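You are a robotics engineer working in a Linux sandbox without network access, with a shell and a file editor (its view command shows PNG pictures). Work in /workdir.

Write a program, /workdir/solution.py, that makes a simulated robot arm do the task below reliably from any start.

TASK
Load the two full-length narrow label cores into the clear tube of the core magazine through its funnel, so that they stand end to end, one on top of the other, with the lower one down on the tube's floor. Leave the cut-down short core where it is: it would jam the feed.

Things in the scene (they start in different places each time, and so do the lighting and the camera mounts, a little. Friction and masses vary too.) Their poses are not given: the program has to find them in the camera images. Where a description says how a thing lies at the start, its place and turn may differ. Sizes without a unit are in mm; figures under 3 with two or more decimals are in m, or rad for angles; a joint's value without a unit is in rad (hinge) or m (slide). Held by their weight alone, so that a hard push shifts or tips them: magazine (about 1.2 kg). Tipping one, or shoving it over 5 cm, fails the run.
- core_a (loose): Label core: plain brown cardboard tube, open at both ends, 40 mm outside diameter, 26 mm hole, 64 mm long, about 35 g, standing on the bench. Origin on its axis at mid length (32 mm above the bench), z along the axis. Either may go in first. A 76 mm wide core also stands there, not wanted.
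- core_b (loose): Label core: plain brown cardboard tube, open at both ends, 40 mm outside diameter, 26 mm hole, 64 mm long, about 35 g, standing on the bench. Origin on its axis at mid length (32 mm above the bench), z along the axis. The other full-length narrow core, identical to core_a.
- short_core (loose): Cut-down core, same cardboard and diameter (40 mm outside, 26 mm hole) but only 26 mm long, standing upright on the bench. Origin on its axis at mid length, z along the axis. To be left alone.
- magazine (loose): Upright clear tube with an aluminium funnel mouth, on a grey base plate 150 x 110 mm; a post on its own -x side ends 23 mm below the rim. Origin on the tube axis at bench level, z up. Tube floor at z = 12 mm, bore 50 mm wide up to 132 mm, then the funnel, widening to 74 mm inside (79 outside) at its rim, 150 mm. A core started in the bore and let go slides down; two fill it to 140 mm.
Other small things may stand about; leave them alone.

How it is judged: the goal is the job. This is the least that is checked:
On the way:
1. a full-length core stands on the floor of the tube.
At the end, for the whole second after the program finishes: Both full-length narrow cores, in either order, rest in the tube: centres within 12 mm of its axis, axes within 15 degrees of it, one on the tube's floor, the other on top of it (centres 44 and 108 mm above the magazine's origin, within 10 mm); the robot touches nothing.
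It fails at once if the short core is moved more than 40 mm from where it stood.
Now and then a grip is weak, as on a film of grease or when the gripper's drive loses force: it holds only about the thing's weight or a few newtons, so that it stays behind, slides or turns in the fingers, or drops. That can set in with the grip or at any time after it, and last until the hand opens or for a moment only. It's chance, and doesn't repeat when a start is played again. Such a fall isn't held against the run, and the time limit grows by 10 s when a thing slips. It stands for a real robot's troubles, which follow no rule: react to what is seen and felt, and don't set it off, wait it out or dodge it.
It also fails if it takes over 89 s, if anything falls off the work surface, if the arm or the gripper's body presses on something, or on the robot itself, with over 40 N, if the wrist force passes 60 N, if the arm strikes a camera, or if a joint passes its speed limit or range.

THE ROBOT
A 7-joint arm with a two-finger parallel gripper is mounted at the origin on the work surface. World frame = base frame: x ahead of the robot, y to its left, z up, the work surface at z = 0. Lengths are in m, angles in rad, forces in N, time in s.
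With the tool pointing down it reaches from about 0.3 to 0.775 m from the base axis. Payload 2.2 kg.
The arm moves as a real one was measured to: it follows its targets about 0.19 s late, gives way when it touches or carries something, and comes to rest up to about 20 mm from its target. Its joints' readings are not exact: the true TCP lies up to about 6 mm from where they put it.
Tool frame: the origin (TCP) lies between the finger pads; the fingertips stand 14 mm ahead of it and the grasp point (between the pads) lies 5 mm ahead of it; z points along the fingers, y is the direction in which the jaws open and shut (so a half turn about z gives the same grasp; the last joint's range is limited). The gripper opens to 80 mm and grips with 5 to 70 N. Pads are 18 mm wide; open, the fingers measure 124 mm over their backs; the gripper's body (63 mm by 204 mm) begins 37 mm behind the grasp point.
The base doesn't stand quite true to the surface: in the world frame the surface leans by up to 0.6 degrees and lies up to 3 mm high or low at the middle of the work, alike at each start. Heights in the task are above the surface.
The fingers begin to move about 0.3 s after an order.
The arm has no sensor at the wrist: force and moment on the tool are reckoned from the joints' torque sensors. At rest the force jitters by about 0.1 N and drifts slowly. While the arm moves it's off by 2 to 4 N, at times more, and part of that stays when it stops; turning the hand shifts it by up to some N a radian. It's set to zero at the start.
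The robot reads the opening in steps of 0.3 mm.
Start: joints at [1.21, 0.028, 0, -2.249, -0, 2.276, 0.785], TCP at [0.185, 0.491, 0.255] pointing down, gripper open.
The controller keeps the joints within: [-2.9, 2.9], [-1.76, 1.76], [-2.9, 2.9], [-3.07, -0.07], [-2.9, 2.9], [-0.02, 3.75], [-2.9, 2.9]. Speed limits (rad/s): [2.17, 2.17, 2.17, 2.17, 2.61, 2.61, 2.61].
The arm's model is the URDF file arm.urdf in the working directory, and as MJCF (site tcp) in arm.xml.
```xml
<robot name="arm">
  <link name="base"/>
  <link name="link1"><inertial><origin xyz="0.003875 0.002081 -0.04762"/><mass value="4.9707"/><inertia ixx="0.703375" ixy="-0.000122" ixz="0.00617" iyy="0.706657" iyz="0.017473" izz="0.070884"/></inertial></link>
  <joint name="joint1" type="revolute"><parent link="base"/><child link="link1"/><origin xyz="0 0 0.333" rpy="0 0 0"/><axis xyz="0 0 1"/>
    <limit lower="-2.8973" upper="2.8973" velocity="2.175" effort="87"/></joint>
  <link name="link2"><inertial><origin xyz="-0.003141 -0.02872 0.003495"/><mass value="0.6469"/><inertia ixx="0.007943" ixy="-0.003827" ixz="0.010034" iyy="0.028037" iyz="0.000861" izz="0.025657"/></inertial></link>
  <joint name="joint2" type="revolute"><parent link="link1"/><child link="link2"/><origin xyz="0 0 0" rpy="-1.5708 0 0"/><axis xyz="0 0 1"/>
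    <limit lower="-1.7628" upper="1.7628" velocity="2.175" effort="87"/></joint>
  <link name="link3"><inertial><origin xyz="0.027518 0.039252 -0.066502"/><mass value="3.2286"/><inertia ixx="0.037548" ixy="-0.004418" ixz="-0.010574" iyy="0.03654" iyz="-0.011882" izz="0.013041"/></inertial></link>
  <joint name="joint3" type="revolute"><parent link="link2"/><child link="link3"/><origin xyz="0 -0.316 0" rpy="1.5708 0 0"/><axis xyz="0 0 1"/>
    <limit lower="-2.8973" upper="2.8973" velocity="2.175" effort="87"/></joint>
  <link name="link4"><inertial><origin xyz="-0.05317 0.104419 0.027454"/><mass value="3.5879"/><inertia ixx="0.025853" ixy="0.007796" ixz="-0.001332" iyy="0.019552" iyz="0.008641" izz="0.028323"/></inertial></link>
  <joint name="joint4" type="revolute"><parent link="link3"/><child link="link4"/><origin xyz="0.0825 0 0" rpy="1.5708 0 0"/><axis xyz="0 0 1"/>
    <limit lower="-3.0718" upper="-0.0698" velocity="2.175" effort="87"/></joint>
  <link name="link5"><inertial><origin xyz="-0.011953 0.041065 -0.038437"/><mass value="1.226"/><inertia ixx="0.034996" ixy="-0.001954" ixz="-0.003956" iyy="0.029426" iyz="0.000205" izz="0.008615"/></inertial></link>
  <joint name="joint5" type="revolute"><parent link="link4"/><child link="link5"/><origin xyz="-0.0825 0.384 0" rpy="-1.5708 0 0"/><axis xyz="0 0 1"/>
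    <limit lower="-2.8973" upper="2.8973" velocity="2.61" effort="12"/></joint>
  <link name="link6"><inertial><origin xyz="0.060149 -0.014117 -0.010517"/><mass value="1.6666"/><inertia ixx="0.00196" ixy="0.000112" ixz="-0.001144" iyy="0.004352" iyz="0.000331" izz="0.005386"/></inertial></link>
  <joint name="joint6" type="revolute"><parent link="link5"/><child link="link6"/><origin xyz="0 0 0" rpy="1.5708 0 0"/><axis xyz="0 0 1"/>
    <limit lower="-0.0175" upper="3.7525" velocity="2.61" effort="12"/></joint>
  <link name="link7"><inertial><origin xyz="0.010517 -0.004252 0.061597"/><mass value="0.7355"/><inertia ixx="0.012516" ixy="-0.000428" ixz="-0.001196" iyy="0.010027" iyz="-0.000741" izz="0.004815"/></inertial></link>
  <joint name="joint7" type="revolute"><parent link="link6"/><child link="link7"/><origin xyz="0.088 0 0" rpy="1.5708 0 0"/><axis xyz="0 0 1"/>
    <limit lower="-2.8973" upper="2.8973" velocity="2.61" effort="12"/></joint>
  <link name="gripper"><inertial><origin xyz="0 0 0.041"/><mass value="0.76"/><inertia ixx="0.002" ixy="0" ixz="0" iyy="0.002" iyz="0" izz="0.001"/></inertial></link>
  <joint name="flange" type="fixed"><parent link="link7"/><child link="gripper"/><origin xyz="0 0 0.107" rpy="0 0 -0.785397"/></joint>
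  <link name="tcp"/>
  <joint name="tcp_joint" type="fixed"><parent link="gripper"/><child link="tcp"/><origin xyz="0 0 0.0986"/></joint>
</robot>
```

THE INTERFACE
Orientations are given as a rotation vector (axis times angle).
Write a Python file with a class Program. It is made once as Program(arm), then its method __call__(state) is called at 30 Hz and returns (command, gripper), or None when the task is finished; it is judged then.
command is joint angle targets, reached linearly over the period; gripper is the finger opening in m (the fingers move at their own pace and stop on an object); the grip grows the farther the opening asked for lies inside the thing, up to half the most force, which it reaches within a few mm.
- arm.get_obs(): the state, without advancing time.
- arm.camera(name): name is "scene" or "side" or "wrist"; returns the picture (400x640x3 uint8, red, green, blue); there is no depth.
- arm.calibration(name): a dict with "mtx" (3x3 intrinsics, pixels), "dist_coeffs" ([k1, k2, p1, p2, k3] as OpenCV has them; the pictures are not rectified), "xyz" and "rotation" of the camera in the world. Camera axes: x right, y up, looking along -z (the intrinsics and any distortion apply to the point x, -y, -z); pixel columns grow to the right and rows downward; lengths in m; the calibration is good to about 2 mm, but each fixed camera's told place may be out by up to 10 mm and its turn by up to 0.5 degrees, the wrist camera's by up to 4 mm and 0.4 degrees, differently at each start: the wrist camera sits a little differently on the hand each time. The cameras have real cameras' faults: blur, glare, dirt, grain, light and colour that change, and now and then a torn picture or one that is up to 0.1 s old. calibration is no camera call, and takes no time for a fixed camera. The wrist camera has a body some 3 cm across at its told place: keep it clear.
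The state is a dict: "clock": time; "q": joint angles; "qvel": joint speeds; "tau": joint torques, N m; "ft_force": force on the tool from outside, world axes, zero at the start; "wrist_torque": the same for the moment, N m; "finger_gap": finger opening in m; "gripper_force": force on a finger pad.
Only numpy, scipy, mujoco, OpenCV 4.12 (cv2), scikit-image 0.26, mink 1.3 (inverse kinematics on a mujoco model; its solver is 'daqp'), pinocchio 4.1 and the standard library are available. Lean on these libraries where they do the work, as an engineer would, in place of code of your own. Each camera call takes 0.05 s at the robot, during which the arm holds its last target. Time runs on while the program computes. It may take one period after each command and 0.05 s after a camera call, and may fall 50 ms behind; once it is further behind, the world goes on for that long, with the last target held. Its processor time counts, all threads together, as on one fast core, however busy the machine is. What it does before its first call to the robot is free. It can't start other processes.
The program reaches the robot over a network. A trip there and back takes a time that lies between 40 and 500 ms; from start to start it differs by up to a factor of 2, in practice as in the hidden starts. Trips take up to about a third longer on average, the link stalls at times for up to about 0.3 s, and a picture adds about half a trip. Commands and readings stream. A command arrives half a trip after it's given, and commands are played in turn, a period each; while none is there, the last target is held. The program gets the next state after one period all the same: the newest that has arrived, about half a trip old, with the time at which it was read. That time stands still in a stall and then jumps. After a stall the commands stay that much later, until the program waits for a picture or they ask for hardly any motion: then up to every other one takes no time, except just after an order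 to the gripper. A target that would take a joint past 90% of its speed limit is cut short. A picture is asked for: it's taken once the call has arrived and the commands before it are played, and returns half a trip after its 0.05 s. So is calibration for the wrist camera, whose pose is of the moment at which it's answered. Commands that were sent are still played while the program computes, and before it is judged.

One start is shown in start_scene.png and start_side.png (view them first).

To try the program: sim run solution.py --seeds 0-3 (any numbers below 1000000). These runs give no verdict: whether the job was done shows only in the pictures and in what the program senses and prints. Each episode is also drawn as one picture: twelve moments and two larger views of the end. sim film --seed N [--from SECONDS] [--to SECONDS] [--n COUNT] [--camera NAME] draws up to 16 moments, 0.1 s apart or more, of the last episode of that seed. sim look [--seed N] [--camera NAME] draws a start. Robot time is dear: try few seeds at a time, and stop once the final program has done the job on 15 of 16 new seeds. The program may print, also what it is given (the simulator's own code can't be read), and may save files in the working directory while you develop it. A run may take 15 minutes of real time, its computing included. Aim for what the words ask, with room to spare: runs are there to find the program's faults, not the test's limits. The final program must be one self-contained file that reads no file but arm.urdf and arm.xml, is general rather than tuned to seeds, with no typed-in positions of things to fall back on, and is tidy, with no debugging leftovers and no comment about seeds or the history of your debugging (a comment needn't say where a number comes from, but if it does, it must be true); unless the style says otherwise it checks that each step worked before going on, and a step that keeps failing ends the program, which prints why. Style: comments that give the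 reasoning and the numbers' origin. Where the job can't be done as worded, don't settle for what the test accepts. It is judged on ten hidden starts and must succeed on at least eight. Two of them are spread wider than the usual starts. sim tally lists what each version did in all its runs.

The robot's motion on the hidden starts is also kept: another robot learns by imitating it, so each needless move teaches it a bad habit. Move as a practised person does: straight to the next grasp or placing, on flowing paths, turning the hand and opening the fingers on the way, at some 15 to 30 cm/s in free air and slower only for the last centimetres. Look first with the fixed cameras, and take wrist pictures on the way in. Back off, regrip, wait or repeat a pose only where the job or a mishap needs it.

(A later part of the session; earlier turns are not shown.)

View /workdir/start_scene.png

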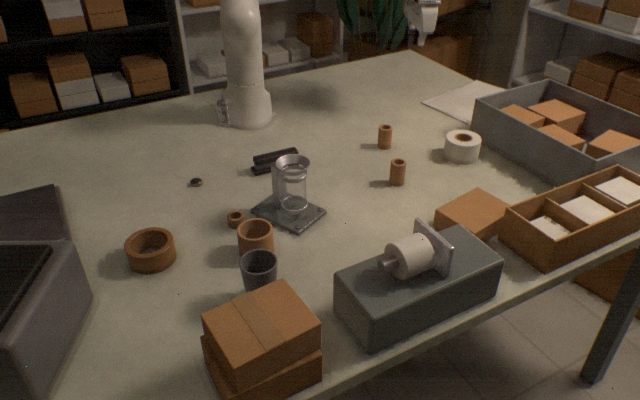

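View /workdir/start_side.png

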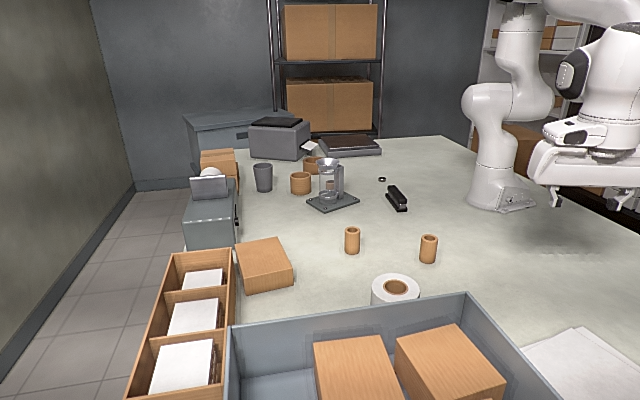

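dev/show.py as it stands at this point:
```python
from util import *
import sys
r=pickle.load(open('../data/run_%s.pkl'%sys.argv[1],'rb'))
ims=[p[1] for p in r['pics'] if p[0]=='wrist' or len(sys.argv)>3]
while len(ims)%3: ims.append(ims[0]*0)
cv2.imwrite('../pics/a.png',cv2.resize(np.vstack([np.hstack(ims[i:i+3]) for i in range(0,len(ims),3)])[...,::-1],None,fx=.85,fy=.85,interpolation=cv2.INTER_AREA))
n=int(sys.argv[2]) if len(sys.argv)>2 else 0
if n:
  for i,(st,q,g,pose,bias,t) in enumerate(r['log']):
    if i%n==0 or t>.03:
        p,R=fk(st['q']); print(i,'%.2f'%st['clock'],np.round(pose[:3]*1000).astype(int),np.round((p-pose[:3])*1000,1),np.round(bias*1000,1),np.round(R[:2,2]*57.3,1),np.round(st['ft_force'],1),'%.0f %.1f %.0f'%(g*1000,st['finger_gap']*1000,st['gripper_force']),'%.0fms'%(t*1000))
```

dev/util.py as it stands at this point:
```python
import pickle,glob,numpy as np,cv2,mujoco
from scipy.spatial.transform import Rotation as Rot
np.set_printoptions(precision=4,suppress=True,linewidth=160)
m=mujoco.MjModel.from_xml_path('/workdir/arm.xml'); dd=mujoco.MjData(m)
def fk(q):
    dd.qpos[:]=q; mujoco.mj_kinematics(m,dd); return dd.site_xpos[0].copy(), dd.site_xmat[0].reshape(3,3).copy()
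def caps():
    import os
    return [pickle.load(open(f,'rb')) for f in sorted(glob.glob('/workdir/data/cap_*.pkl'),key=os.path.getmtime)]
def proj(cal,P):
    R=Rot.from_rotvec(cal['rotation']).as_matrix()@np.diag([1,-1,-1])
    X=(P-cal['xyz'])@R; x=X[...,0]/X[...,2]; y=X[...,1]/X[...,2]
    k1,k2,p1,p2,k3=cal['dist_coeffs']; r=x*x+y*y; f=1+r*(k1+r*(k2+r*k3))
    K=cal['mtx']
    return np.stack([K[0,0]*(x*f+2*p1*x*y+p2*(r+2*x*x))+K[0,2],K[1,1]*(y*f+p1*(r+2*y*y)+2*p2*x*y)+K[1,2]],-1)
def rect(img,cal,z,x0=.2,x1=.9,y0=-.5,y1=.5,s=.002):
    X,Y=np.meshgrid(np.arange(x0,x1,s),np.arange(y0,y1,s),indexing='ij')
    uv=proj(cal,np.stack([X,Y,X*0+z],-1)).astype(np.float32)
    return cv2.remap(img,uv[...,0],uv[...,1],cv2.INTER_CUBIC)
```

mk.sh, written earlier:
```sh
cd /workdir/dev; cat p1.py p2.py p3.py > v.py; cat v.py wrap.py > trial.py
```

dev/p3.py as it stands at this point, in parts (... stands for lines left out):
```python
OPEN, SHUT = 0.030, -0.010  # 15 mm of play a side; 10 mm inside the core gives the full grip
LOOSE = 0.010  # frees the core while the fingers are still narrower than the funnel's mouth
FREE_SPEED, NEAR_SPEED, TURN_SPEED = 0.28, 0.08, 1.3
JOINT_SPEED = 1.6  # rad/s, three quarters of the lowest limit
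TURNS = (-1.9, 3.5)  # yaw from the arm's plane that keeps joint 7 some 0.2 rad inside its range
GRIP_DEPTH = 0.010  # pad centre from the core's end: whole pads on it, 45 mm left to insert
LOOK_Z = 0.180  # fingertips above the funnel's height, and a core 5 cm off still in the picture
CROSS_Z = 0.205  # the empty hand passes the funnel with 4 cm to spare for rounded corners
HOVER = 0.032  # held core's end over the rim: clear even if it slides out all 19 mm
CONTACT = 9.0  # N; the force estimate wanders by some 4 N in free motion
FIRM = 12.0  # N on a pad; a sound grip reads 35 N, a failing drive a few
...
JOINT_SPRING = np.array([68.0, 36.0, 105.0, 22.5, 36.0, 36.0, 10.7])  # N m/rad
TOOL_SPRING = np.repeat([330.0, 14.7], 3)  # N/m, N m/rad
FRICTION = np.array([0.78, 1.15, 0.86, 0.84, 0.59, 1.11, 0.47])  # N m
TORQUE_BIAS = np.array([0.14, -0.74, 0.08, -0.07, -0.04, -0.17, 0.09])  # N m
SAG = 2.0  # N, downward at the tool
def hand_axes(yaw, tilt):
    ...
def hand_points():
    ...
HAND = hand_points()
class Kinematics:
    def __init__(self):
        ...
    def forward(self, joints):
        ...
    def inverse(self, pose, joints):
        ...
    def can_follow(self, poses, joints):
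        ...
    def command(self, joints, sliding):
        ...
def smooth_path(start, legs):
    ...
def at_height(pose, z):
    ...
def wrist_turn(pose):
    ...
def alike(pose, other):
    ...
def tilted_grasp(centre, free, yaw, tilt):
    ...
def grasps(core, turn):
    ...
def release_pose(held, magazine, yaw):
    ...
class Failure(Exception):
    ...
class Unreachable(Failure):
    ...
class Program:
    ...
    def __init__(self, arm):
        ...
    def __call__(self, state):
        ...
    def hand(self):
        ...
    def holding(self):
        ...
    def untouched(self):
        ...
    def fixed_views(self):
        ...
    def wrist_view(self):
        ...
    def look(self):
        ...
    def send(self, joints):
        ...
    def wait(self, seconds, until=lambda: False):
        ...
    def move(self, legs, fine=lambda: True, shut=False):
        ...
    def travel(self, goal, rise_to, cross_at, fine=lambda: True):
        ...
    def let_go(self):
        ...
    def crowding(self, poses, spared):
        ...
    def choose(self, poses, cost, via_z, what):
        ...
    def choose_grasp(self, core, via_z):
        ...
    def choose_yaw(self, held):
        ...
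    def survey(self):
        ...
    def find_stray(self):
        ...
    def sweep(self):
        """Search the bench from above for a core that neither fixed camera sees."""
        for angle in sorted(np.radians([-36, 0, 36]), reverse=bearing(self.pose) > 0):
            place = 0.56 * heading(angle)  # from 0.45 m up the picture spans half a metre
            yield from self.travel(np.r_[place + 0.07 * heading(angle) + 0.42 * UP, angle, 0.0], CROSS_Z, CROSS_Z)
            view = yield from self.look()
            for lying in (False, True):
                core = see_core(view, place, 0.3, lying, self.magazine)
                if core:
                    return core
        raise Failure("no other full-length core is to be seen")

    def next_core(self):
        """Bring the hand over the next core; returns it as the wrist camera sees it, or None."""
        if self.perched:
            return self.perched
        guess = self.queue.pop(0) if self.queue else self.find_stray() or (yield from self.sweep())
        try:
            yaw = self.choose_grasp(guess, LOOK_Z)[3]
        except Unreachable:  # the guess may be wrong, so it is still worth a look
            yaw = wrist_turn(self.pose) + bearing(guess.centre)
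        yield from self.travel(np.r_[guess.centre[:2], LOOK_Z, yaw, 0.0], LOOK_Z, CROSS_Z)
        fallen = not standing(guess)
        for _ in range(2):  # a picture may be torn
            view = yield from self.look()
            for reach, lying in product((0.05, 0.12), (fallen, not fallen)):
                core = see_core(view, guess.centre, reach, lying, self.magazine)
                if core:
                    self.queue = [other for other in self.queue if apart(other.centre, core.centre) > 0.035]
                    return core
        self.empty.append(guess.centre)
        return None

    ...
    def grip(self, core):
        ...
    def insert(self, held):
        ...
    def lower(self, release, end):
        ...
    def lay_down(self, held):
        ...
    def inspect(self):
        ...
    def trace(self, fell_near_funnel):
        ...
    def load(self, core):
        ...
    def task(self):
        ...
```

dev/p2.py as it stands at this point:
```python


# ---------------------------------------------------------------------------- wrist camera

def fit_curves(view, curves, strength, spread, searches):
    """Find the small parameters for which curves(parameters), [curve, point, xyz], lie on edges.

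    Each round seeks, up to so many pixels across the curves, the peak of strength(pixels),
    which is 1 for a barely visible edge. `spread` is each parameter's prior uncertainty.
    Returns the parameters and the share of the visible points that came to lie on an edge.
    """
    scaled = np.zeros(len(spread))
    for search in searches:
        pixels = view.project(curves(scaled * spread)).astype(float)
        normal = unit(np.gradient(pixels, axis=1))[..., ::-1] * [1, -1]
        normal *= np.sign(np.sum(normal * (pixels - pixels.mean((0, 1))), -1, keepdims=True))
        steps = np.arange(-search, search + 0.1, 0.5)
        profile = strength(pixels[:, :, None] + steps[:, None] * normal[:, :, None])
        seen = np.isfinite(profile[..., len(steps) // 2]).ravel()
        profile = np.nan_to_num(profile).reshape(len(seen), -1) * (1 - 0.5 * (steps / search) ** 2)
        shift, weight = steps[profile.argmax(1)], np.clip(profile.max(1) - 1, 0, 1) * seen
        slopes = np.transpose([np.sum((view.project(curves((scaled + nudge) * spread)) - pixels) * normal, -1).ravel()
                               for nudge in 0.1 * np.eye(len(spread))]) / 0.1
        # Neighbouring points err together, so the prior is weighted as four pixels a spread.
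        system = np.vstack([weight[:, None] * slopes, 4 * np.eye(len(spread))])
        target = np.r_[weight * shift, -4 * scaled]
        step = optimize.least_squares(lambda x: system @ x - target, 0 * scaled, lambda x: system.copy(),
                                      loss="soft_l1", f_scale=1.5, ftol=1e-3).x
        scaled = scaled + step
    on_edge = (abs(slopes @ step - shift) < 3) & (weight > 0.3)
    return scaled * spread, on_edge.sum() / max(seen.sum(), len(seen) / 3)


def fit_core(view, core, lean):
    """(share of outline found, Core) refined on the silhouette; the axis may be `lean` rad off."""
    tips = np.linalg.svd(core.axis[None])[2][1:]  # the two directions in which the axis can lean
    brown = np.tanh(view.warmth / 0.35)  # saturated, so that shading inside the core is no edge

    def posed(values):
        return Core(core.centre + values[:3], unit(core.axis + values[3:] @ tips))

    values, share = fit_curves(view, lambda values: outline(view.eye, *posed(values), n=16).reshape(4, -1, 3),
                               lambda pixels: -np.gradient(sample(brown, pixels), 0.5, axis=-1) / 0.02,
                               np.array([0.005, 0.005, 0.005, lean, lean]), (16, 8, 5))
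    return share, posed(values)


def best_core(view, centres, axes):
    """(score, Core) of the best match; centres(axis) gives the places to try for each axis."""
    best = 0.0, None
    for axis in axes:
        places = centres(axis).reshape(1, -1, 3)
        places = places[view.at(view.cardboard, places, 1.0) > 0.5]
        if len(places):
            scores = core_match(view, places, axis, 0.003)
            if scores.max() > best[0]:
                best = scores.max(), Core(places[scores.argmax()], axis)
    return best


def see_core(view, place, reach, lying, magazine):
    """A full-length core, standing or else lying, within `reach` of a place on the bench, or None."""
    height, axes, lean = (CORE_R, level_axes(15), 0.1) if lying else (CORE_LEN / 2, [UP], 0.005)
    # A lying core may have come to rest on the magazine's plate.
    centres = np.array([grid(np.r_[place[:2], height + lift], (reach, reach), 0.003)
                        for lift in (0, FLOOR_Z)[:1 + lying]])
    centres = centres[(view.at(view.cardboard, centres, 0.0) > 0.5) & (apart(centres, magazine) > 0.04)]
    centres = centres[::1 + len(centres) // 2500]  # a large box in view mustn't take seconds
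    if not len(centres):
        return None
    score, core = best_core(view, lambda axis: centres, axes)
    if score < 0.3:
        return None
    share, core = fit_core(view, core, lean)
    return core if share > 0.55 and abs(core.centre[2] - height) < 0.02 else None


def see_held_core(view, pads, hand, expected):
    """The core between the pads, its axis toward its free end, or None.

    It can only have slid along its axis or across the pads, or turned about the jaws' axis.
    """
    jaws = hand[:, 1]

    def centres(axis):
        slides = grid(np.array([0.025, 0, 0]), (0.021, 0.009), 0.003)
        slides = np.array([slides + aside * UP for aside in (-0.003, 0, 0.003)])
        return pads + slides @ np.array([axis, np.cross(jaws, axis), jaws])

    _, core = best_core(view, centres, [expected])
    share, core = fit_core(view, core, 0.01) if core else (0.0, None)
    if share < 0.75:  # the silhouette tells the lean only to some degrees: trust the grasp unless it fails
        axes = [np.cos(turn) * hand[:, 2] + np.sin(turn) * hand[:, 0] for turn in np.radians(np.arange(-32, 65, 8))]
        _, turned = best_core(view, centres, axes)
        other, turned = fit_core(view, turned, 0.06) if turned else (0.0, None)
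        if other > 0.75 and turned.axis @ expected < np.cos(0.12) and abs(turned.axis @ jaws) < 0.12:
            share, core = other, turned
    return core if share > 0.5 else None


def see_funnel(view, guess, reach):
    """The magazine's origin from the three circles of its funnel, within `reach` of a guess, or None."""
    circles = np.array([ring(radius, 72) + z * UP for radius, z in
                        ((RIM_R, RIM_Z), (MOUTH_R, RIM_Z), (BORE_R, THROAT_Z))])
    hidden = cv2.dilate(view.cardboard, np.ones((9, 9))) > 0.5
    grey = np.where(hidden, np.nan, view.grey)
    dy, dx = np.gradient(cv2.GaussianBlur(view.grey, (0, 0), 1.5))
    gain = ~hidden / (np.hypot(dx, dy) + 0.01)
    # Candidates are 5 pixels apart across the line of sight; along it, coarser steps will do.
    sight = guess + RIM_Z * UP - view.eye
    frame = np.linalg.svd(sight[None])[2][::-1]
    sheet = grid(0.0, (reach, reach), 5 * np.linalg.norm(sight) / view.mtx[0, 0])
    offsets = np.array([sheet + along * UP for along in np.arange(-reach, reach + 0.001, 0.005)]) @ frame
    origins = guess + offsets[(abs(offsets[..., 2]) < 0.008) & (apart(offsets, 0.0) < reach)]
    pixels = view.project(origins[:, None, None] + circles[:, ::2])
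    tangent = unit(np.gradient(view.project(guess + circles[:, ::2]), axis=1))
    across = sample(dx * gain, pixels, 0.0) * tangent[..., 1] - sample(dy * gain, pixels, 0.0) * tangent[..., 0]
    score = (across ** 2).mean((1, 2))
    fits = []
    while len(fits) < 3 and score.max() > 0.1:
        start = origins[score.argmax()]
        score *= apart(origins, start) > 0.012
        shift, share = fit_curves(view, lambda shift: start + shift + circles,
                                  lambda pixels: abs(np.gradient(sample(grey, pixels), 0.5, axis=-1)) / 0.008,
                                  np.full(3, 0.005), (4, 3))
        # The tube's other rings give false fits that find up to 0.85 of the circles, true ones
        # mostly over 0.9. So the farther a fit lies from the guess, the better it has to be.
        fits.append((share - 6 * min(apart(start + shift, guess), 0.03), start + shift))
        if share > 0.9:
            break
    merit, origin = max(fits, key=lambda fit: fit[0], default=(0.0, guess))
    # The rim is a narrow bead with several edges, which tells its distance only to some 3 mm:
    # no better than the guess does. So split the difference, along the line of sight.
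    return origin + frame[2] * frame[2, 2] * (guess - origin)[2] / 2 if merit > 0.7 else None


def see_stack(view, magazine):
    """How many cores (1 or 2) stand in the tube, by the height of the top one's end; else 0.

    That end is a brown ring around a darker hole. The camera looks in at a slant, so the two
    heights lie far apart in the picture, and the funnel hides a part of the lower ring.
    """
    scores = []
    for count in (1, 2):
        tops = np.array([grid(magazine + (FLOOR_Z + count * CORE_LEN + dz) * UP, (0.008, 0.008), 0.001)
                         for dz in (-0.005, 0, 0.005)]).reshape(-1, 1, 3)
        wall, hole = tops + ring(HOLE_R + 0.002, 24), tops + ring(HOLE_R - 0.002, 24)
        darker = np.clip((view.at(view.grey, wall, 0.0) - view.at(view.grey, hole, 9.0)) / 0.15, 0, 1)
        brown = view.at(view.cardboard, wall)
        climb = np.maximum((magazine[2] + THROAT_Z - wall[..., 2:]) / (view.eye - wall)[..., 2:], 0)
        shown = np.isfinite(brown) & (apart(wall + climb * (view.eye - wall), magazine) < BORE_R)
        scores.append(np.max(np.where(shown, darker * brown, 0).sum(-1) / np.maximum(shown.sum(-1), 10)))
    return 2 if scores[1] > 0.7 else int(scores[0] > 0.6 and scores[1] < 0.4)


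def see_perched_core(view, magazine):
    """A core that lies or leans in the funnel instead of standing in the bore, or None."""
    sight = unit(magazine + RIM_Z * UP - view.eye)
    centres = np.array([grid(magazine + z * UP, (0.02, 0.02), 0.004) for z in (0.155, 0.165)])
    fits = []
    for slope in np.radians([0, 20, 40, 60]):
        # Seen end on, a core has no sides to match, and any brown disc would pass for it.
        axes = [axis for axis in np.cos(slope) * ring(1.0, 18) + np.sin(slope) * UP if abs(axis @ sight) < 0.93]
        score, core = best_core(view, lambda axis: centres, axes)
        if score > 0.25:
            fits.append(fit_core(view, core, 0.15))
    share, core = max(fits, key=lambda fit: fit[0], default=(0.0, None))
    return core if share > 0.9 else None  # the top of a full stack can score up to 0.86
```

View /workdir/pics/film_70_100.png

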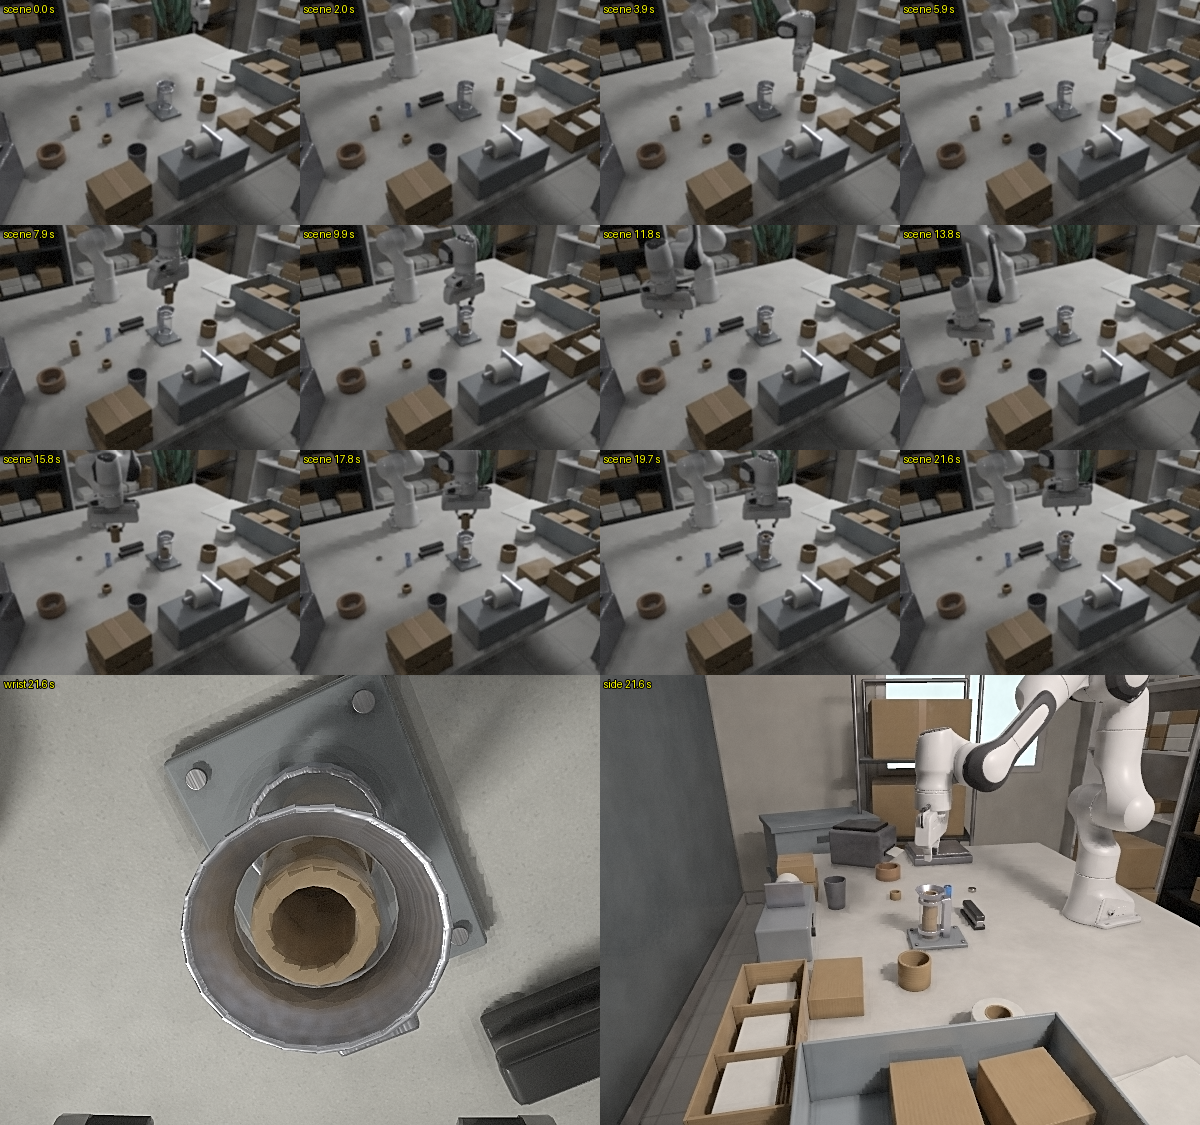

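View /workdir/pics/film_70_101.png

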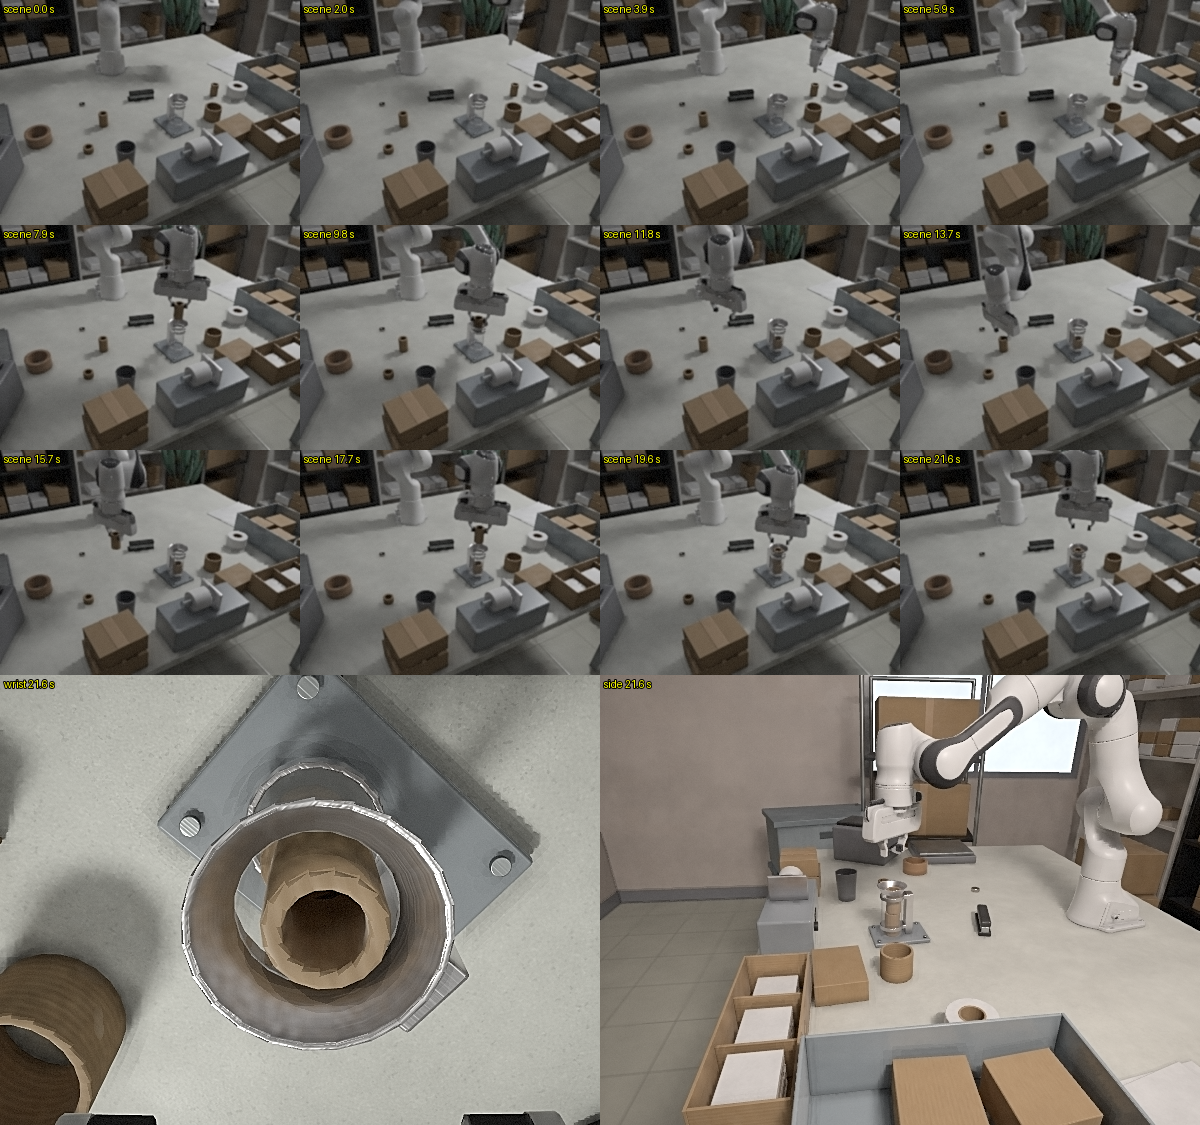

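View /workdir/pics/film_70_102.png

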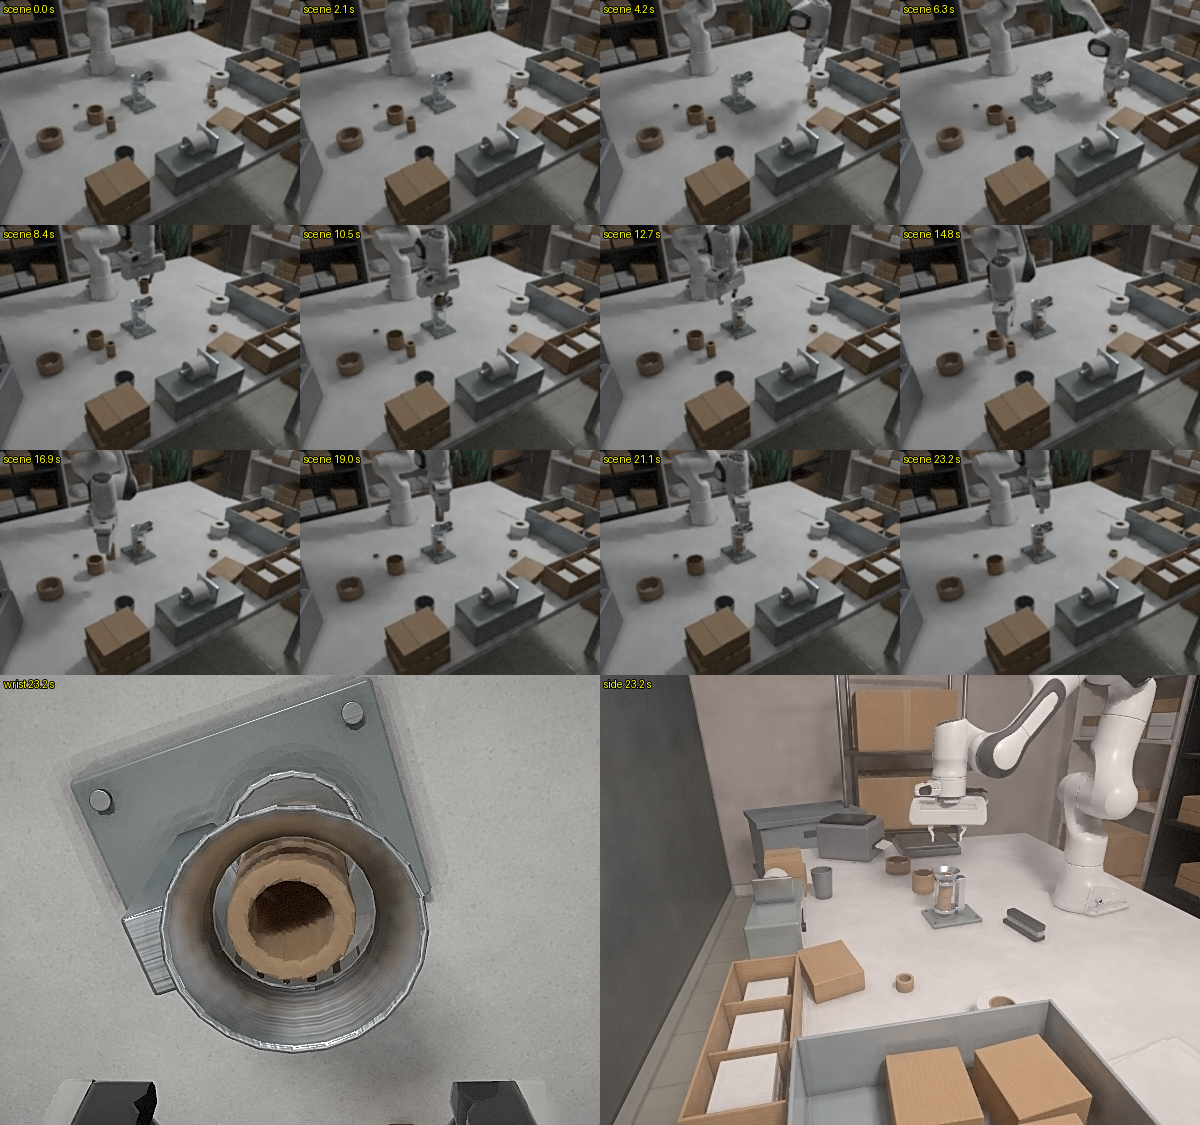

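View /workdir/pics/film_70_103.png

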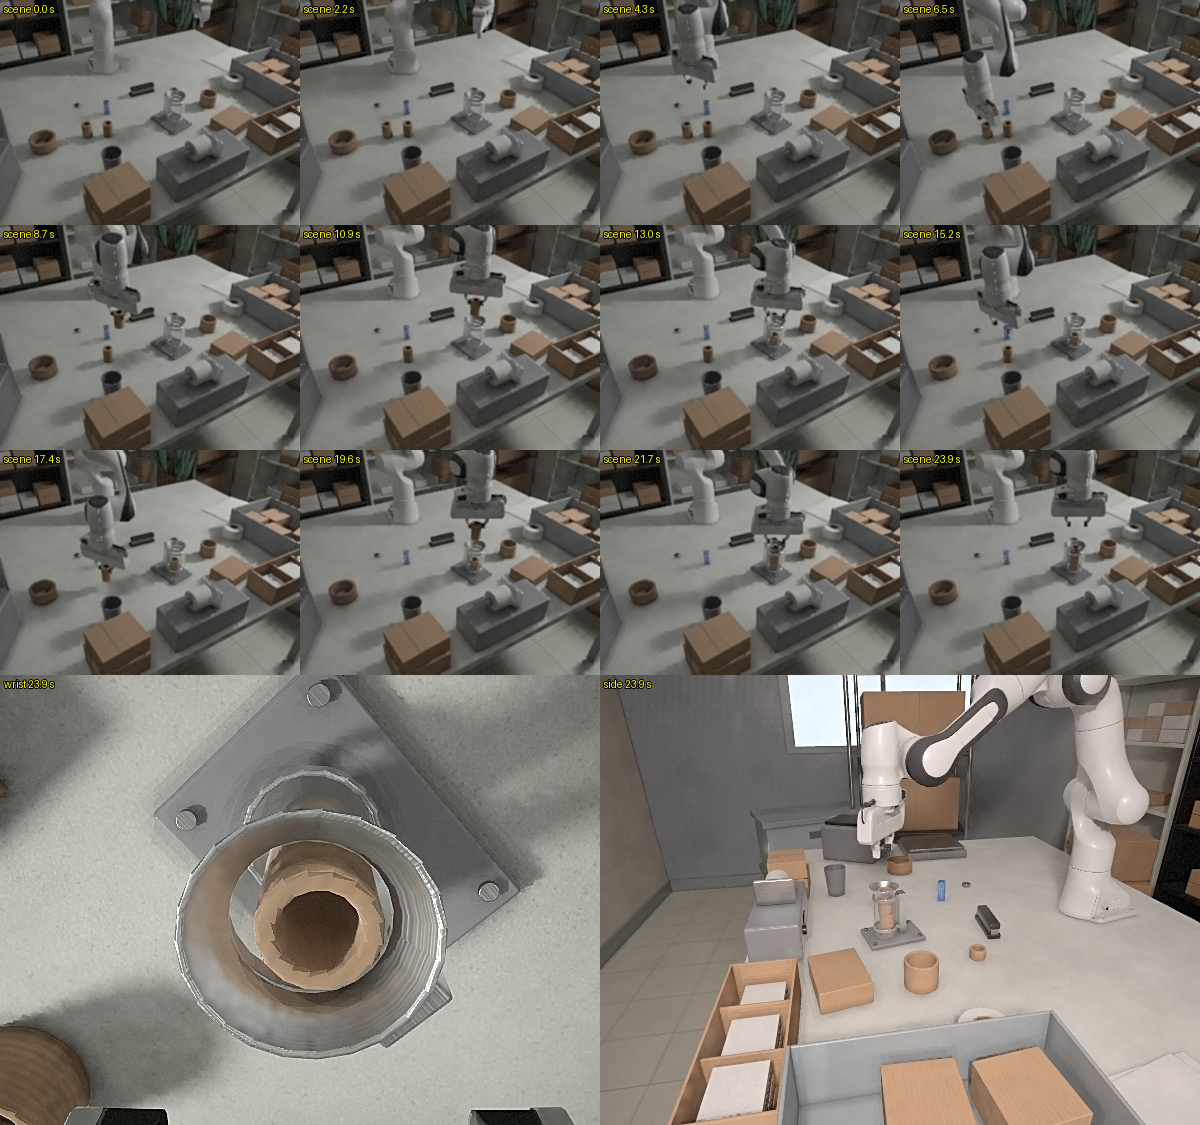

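```bash
cd /workdir/dev; python - <<'E'
import pickle; r=pickle.load(open('../data/run_469634.pkl','rb')); print(r['cal']['wrist']['mtx'], r['mount'])
E
(cat trial.py; cat <<'E'
    def survey(s):
        _Base.survey(s); s.queue = s.queue[:1]
    def find_stray(s): return None
E
) > sweep.py; cd ..; sim run dev/sweep.py --seeds 2,7 2>&1 | cut -c1-260 | tail -80
```

```text
[[604.5   0.  332.2]
 [  0.  604.5 199. ]
 [  0.    0.    1. ]] (array([ 0.07699826, -0.00187211, -0.07852335]), array([[ 3.13072392e-04, -9.37268708e-01, -3.48607618e-01],
       [ 9.99999819e-01,  1.14162584e-04,  5.91126834e-04],
       [-5.14246737e-04, -3.48607740e-01,  9.37268574e-01]]))
seed 2: ran (21.2 s, 0.67 s of it while the program computed)
  peaks (forces smoothed over 0.04 s; joint_speed as a share of its limit): {'wrist_N': 1.98, 'joint_speed': 0.34}
  printed:
    find_magazine [(1.64, [0.58, 0.042, 0.075]), (0.88, [0.575, -0.13, 0.075]), (0.88, [0.492, -0.184, 0.075])]
    find_cores [(0.82, [0.536, -0.232, 0.032]), (0.77, [0.654, -0.251, 0.032]), (0.24, [0.542, -0.41, 0.032])]
    t=0.0 choose [ 0.536 -0.232  0.059 -0.408  0.   ]
       best 0.93   fit_core 1.00 [ 0.529 -0.241  0.031] [0.   0.01 1.  ]
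    t=5.0 choose [ 0.529 -0.24   0.058 -0.426  0.   ]
    t=6.8 choose [ 0.58   0.043  0.174 -0.327 -0.003]
       best 0.54   fit_core 1.00 [0.576 0.045 0.215] [-0.01 -0.01 -1.  ]
       rim share 0.93   see_funnel [ 0.5723  0.0326 -0.001 ]
    t=10.9 lowered True [-1.6  0.1  8. ]
       see_stack 1
       best 0.14   best 0.14   best 0.17   best 0.26   best 0.22   best 0.14Stopped with 1 of 2 cores loaded: no other full-length core is to be seen
    key 844229
seed 7: ran (27.92 s, 0.51 s of it while the program computed)
  peaks (forces smoothed over 0.04 s; joint_speed as a share of its limit): {'wrist_N': 2.29, 'joint_speed': 0.46}
  printed:
    find_magazine [(1.82, [0.615, 0.038, 0.075]), (0.98, [0.552, -0.25, 0.075]), (0.58, [0.508, 0.508, 0.075])]
    find_cores [(1.75, [0.408, -0.124, 0.032]), (1.58, [0.589, 0.181, 0.032]), (0.26, [0.515, -0.438, 0.032])]
    t=0.0 choose [0.589 0.181 0.059 1.798 0.   ]
       best 0.99   fit_core 1.00 [0.588 0.171 0.028] [-0.  0.  1.]
    t=4.1 choose [0.588 0.171 0.055 1.783 0.   ]
    t=6.0 choose [ 6.150e-01  3.700e-02  1.740e-01  1.561e+00 -1.000e-03]
       best 0.57   fit_core 1.00 [0.61  0.038 0.219] [-0. -0. -1.]
       rim share 0.99   see_funnel [0.6137 0.0293 0.0007]
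    t=9.7 lowered True [-1.3 -0.6  6.4]
       see_stack 1
       best 0.23   best 0.11   best 1.00   fit_core 1.00 [ 0.403 -0.145  0.031] [-0.  0.  1.]
    t=16.1 choose [ 0.403 -0.145  0.058 -0.345  0.   ]
       best 1.00   fit_core 1.00 [ 0.405 -0.132  0.029] [0. 0. 1.]
    t=18.5 choose [ 0.405 -0.132  0.056 -0.314  0.   ]
    t=20.5 choose [ 0.614  0.03   0.175 -0.552 -0.002]
       best 0.46   fit_core 1.00 [0.611 0.031 0.216] [-0.01 -0.   -1.  ]
       rim share 0.99   see_funnel [6.169e-01 3.020e-02 3.000e-04]
    t=24.5 lowered True [-1.6  1.4  7.8]
       rim share 0.97   see_funnel [ 6.158e-01  2.990e-02 -6.000e-04]
       see_stack 2
    key 223854
seed 2 drawn, picture: /workdir/pics/film_72_2.png
seed 7 drawn, picture: /workdir/pics/film_72_7.png
2 run
```

```bash
cd /workdir/dev; python show.py 844229
```

View /workdir/pics/a.png

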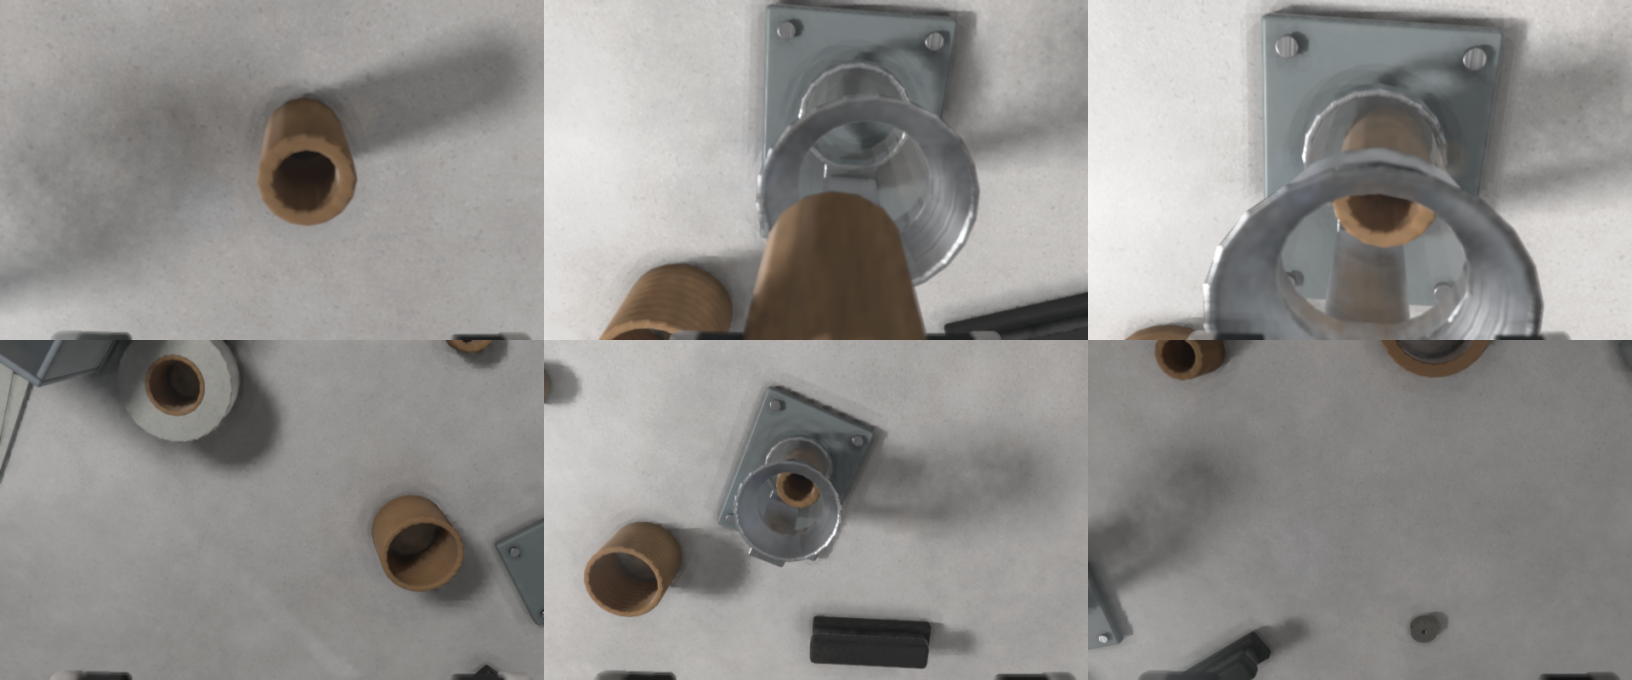

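```bash
cd /workdir/dev; python - <<'E'
def sub(f,a,b):
    s=open(f).read(); assert a in s,a; open(f,'w').write(s.replace(a,b))
sub('p3.py','''            place = 0.56 * heading(angle)  # from 0.45 m up the picture spans half a metre
            yield from self.travel(np.r_[place + 0.07 * heading(angle) + 0.42 * UP, angle, 0.0], CROSS_Z, CROSS_Z)
            view = yield from self.look()
            for lying in (False, True):
                core = see_core(view, place, 0.3, lying, self.magazine)
''','''            # The tilt points the camera nearly straight down; from this height it sees all the reach.
            place = 0.56 * heading(angle)
            yield from self.travel(np.r_[place + 0.60 * UP, angle, 0.3], CROSS_Z, CROSS_Z)
            view = yield from self.look()
            for lying in (False, True):
                core = see_core(view, place, 0.3, lying, [self.magazine] + self.empty)
''')
sub('p3.py','see_core(view, guess.centre, reach, lying, self.magazine)','see_core(view, guess.centre, reach, lying, [self.magazine])')
sub('p2.py','def see_core(view, place, reach, lying, magazine):','def see_core(view, place, reach, lying, ruled_out):')
sub('p2.py','''    centres = centres[(view.at(view.cardboard, centres, 0.0) > 0.5) & (apart(centres, magazine) > 0.04)]
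''','''    centres = centres[view.at(view.cardboard, centres, 0.0) > 0.5]
    centres = centres[(apart(centres[:, None], np.array(ruled_out)) > 0.04).all(1)]
''')
E
sh mk.sh; cat > t16.py <<'E'
from util import *
from v import *
r=pickle.load(open('../data/run_844229.pkl','rb')); p=r['pics'][5]; t,R=fk(p[2]['q']); v=View(p[1],r['cal']['wrist'],t+R@r['mount'][0],R@r['mount'][1],True)
d=v.axes@np.linalg.solve(v.mtx,[550,-8,1]); print('short',v.eye+d*(.02-v.eye[2])/d[2])
K=Kinematics(); q=np.array([1.21,.033,0,-2.249,0,2.276,.785]); s=np.r_[fk(q)[0],1.21,0]
W=[s]+[np.r_[.56*heading(a)+.6*UP,a,.3] for a in (.63,0,-.63)]+[np.r_[.7,-.25,.18,1.5,0]]
print(K.can_follow(W,q))
for pose in np.linspace(s,W[1],60): q=K.inverse(pose,q)
print(q); ax=hand_axes(0,.3); eye=np.r_[.56,0,.6]+ax@r['mount'][0]
for u in ((332,0),(332,399),(0,0),(639,399)):
    d=ax@r['mount'][1]@np.linalg.solve(v.mtx,[*u,1]); print(u,eye+d*(.03-eye[2])/d[2])
E
python t16.py
```

```text
short [0.6497 0.2782 0.02  ]
True
[ 0.6307 -0.1355 -0.0006 -1.6256 -0.0001  1.7902  0.7855]
(332, 0) [0.7894 0.0017 0.03  ]
(332, 399) [0.347  0.0017 0.03  ]
(0, 0) [0.7893 0.3623 0.03  ]
(639, 399) [ 0.347  -0.3445  0.03  ]
```

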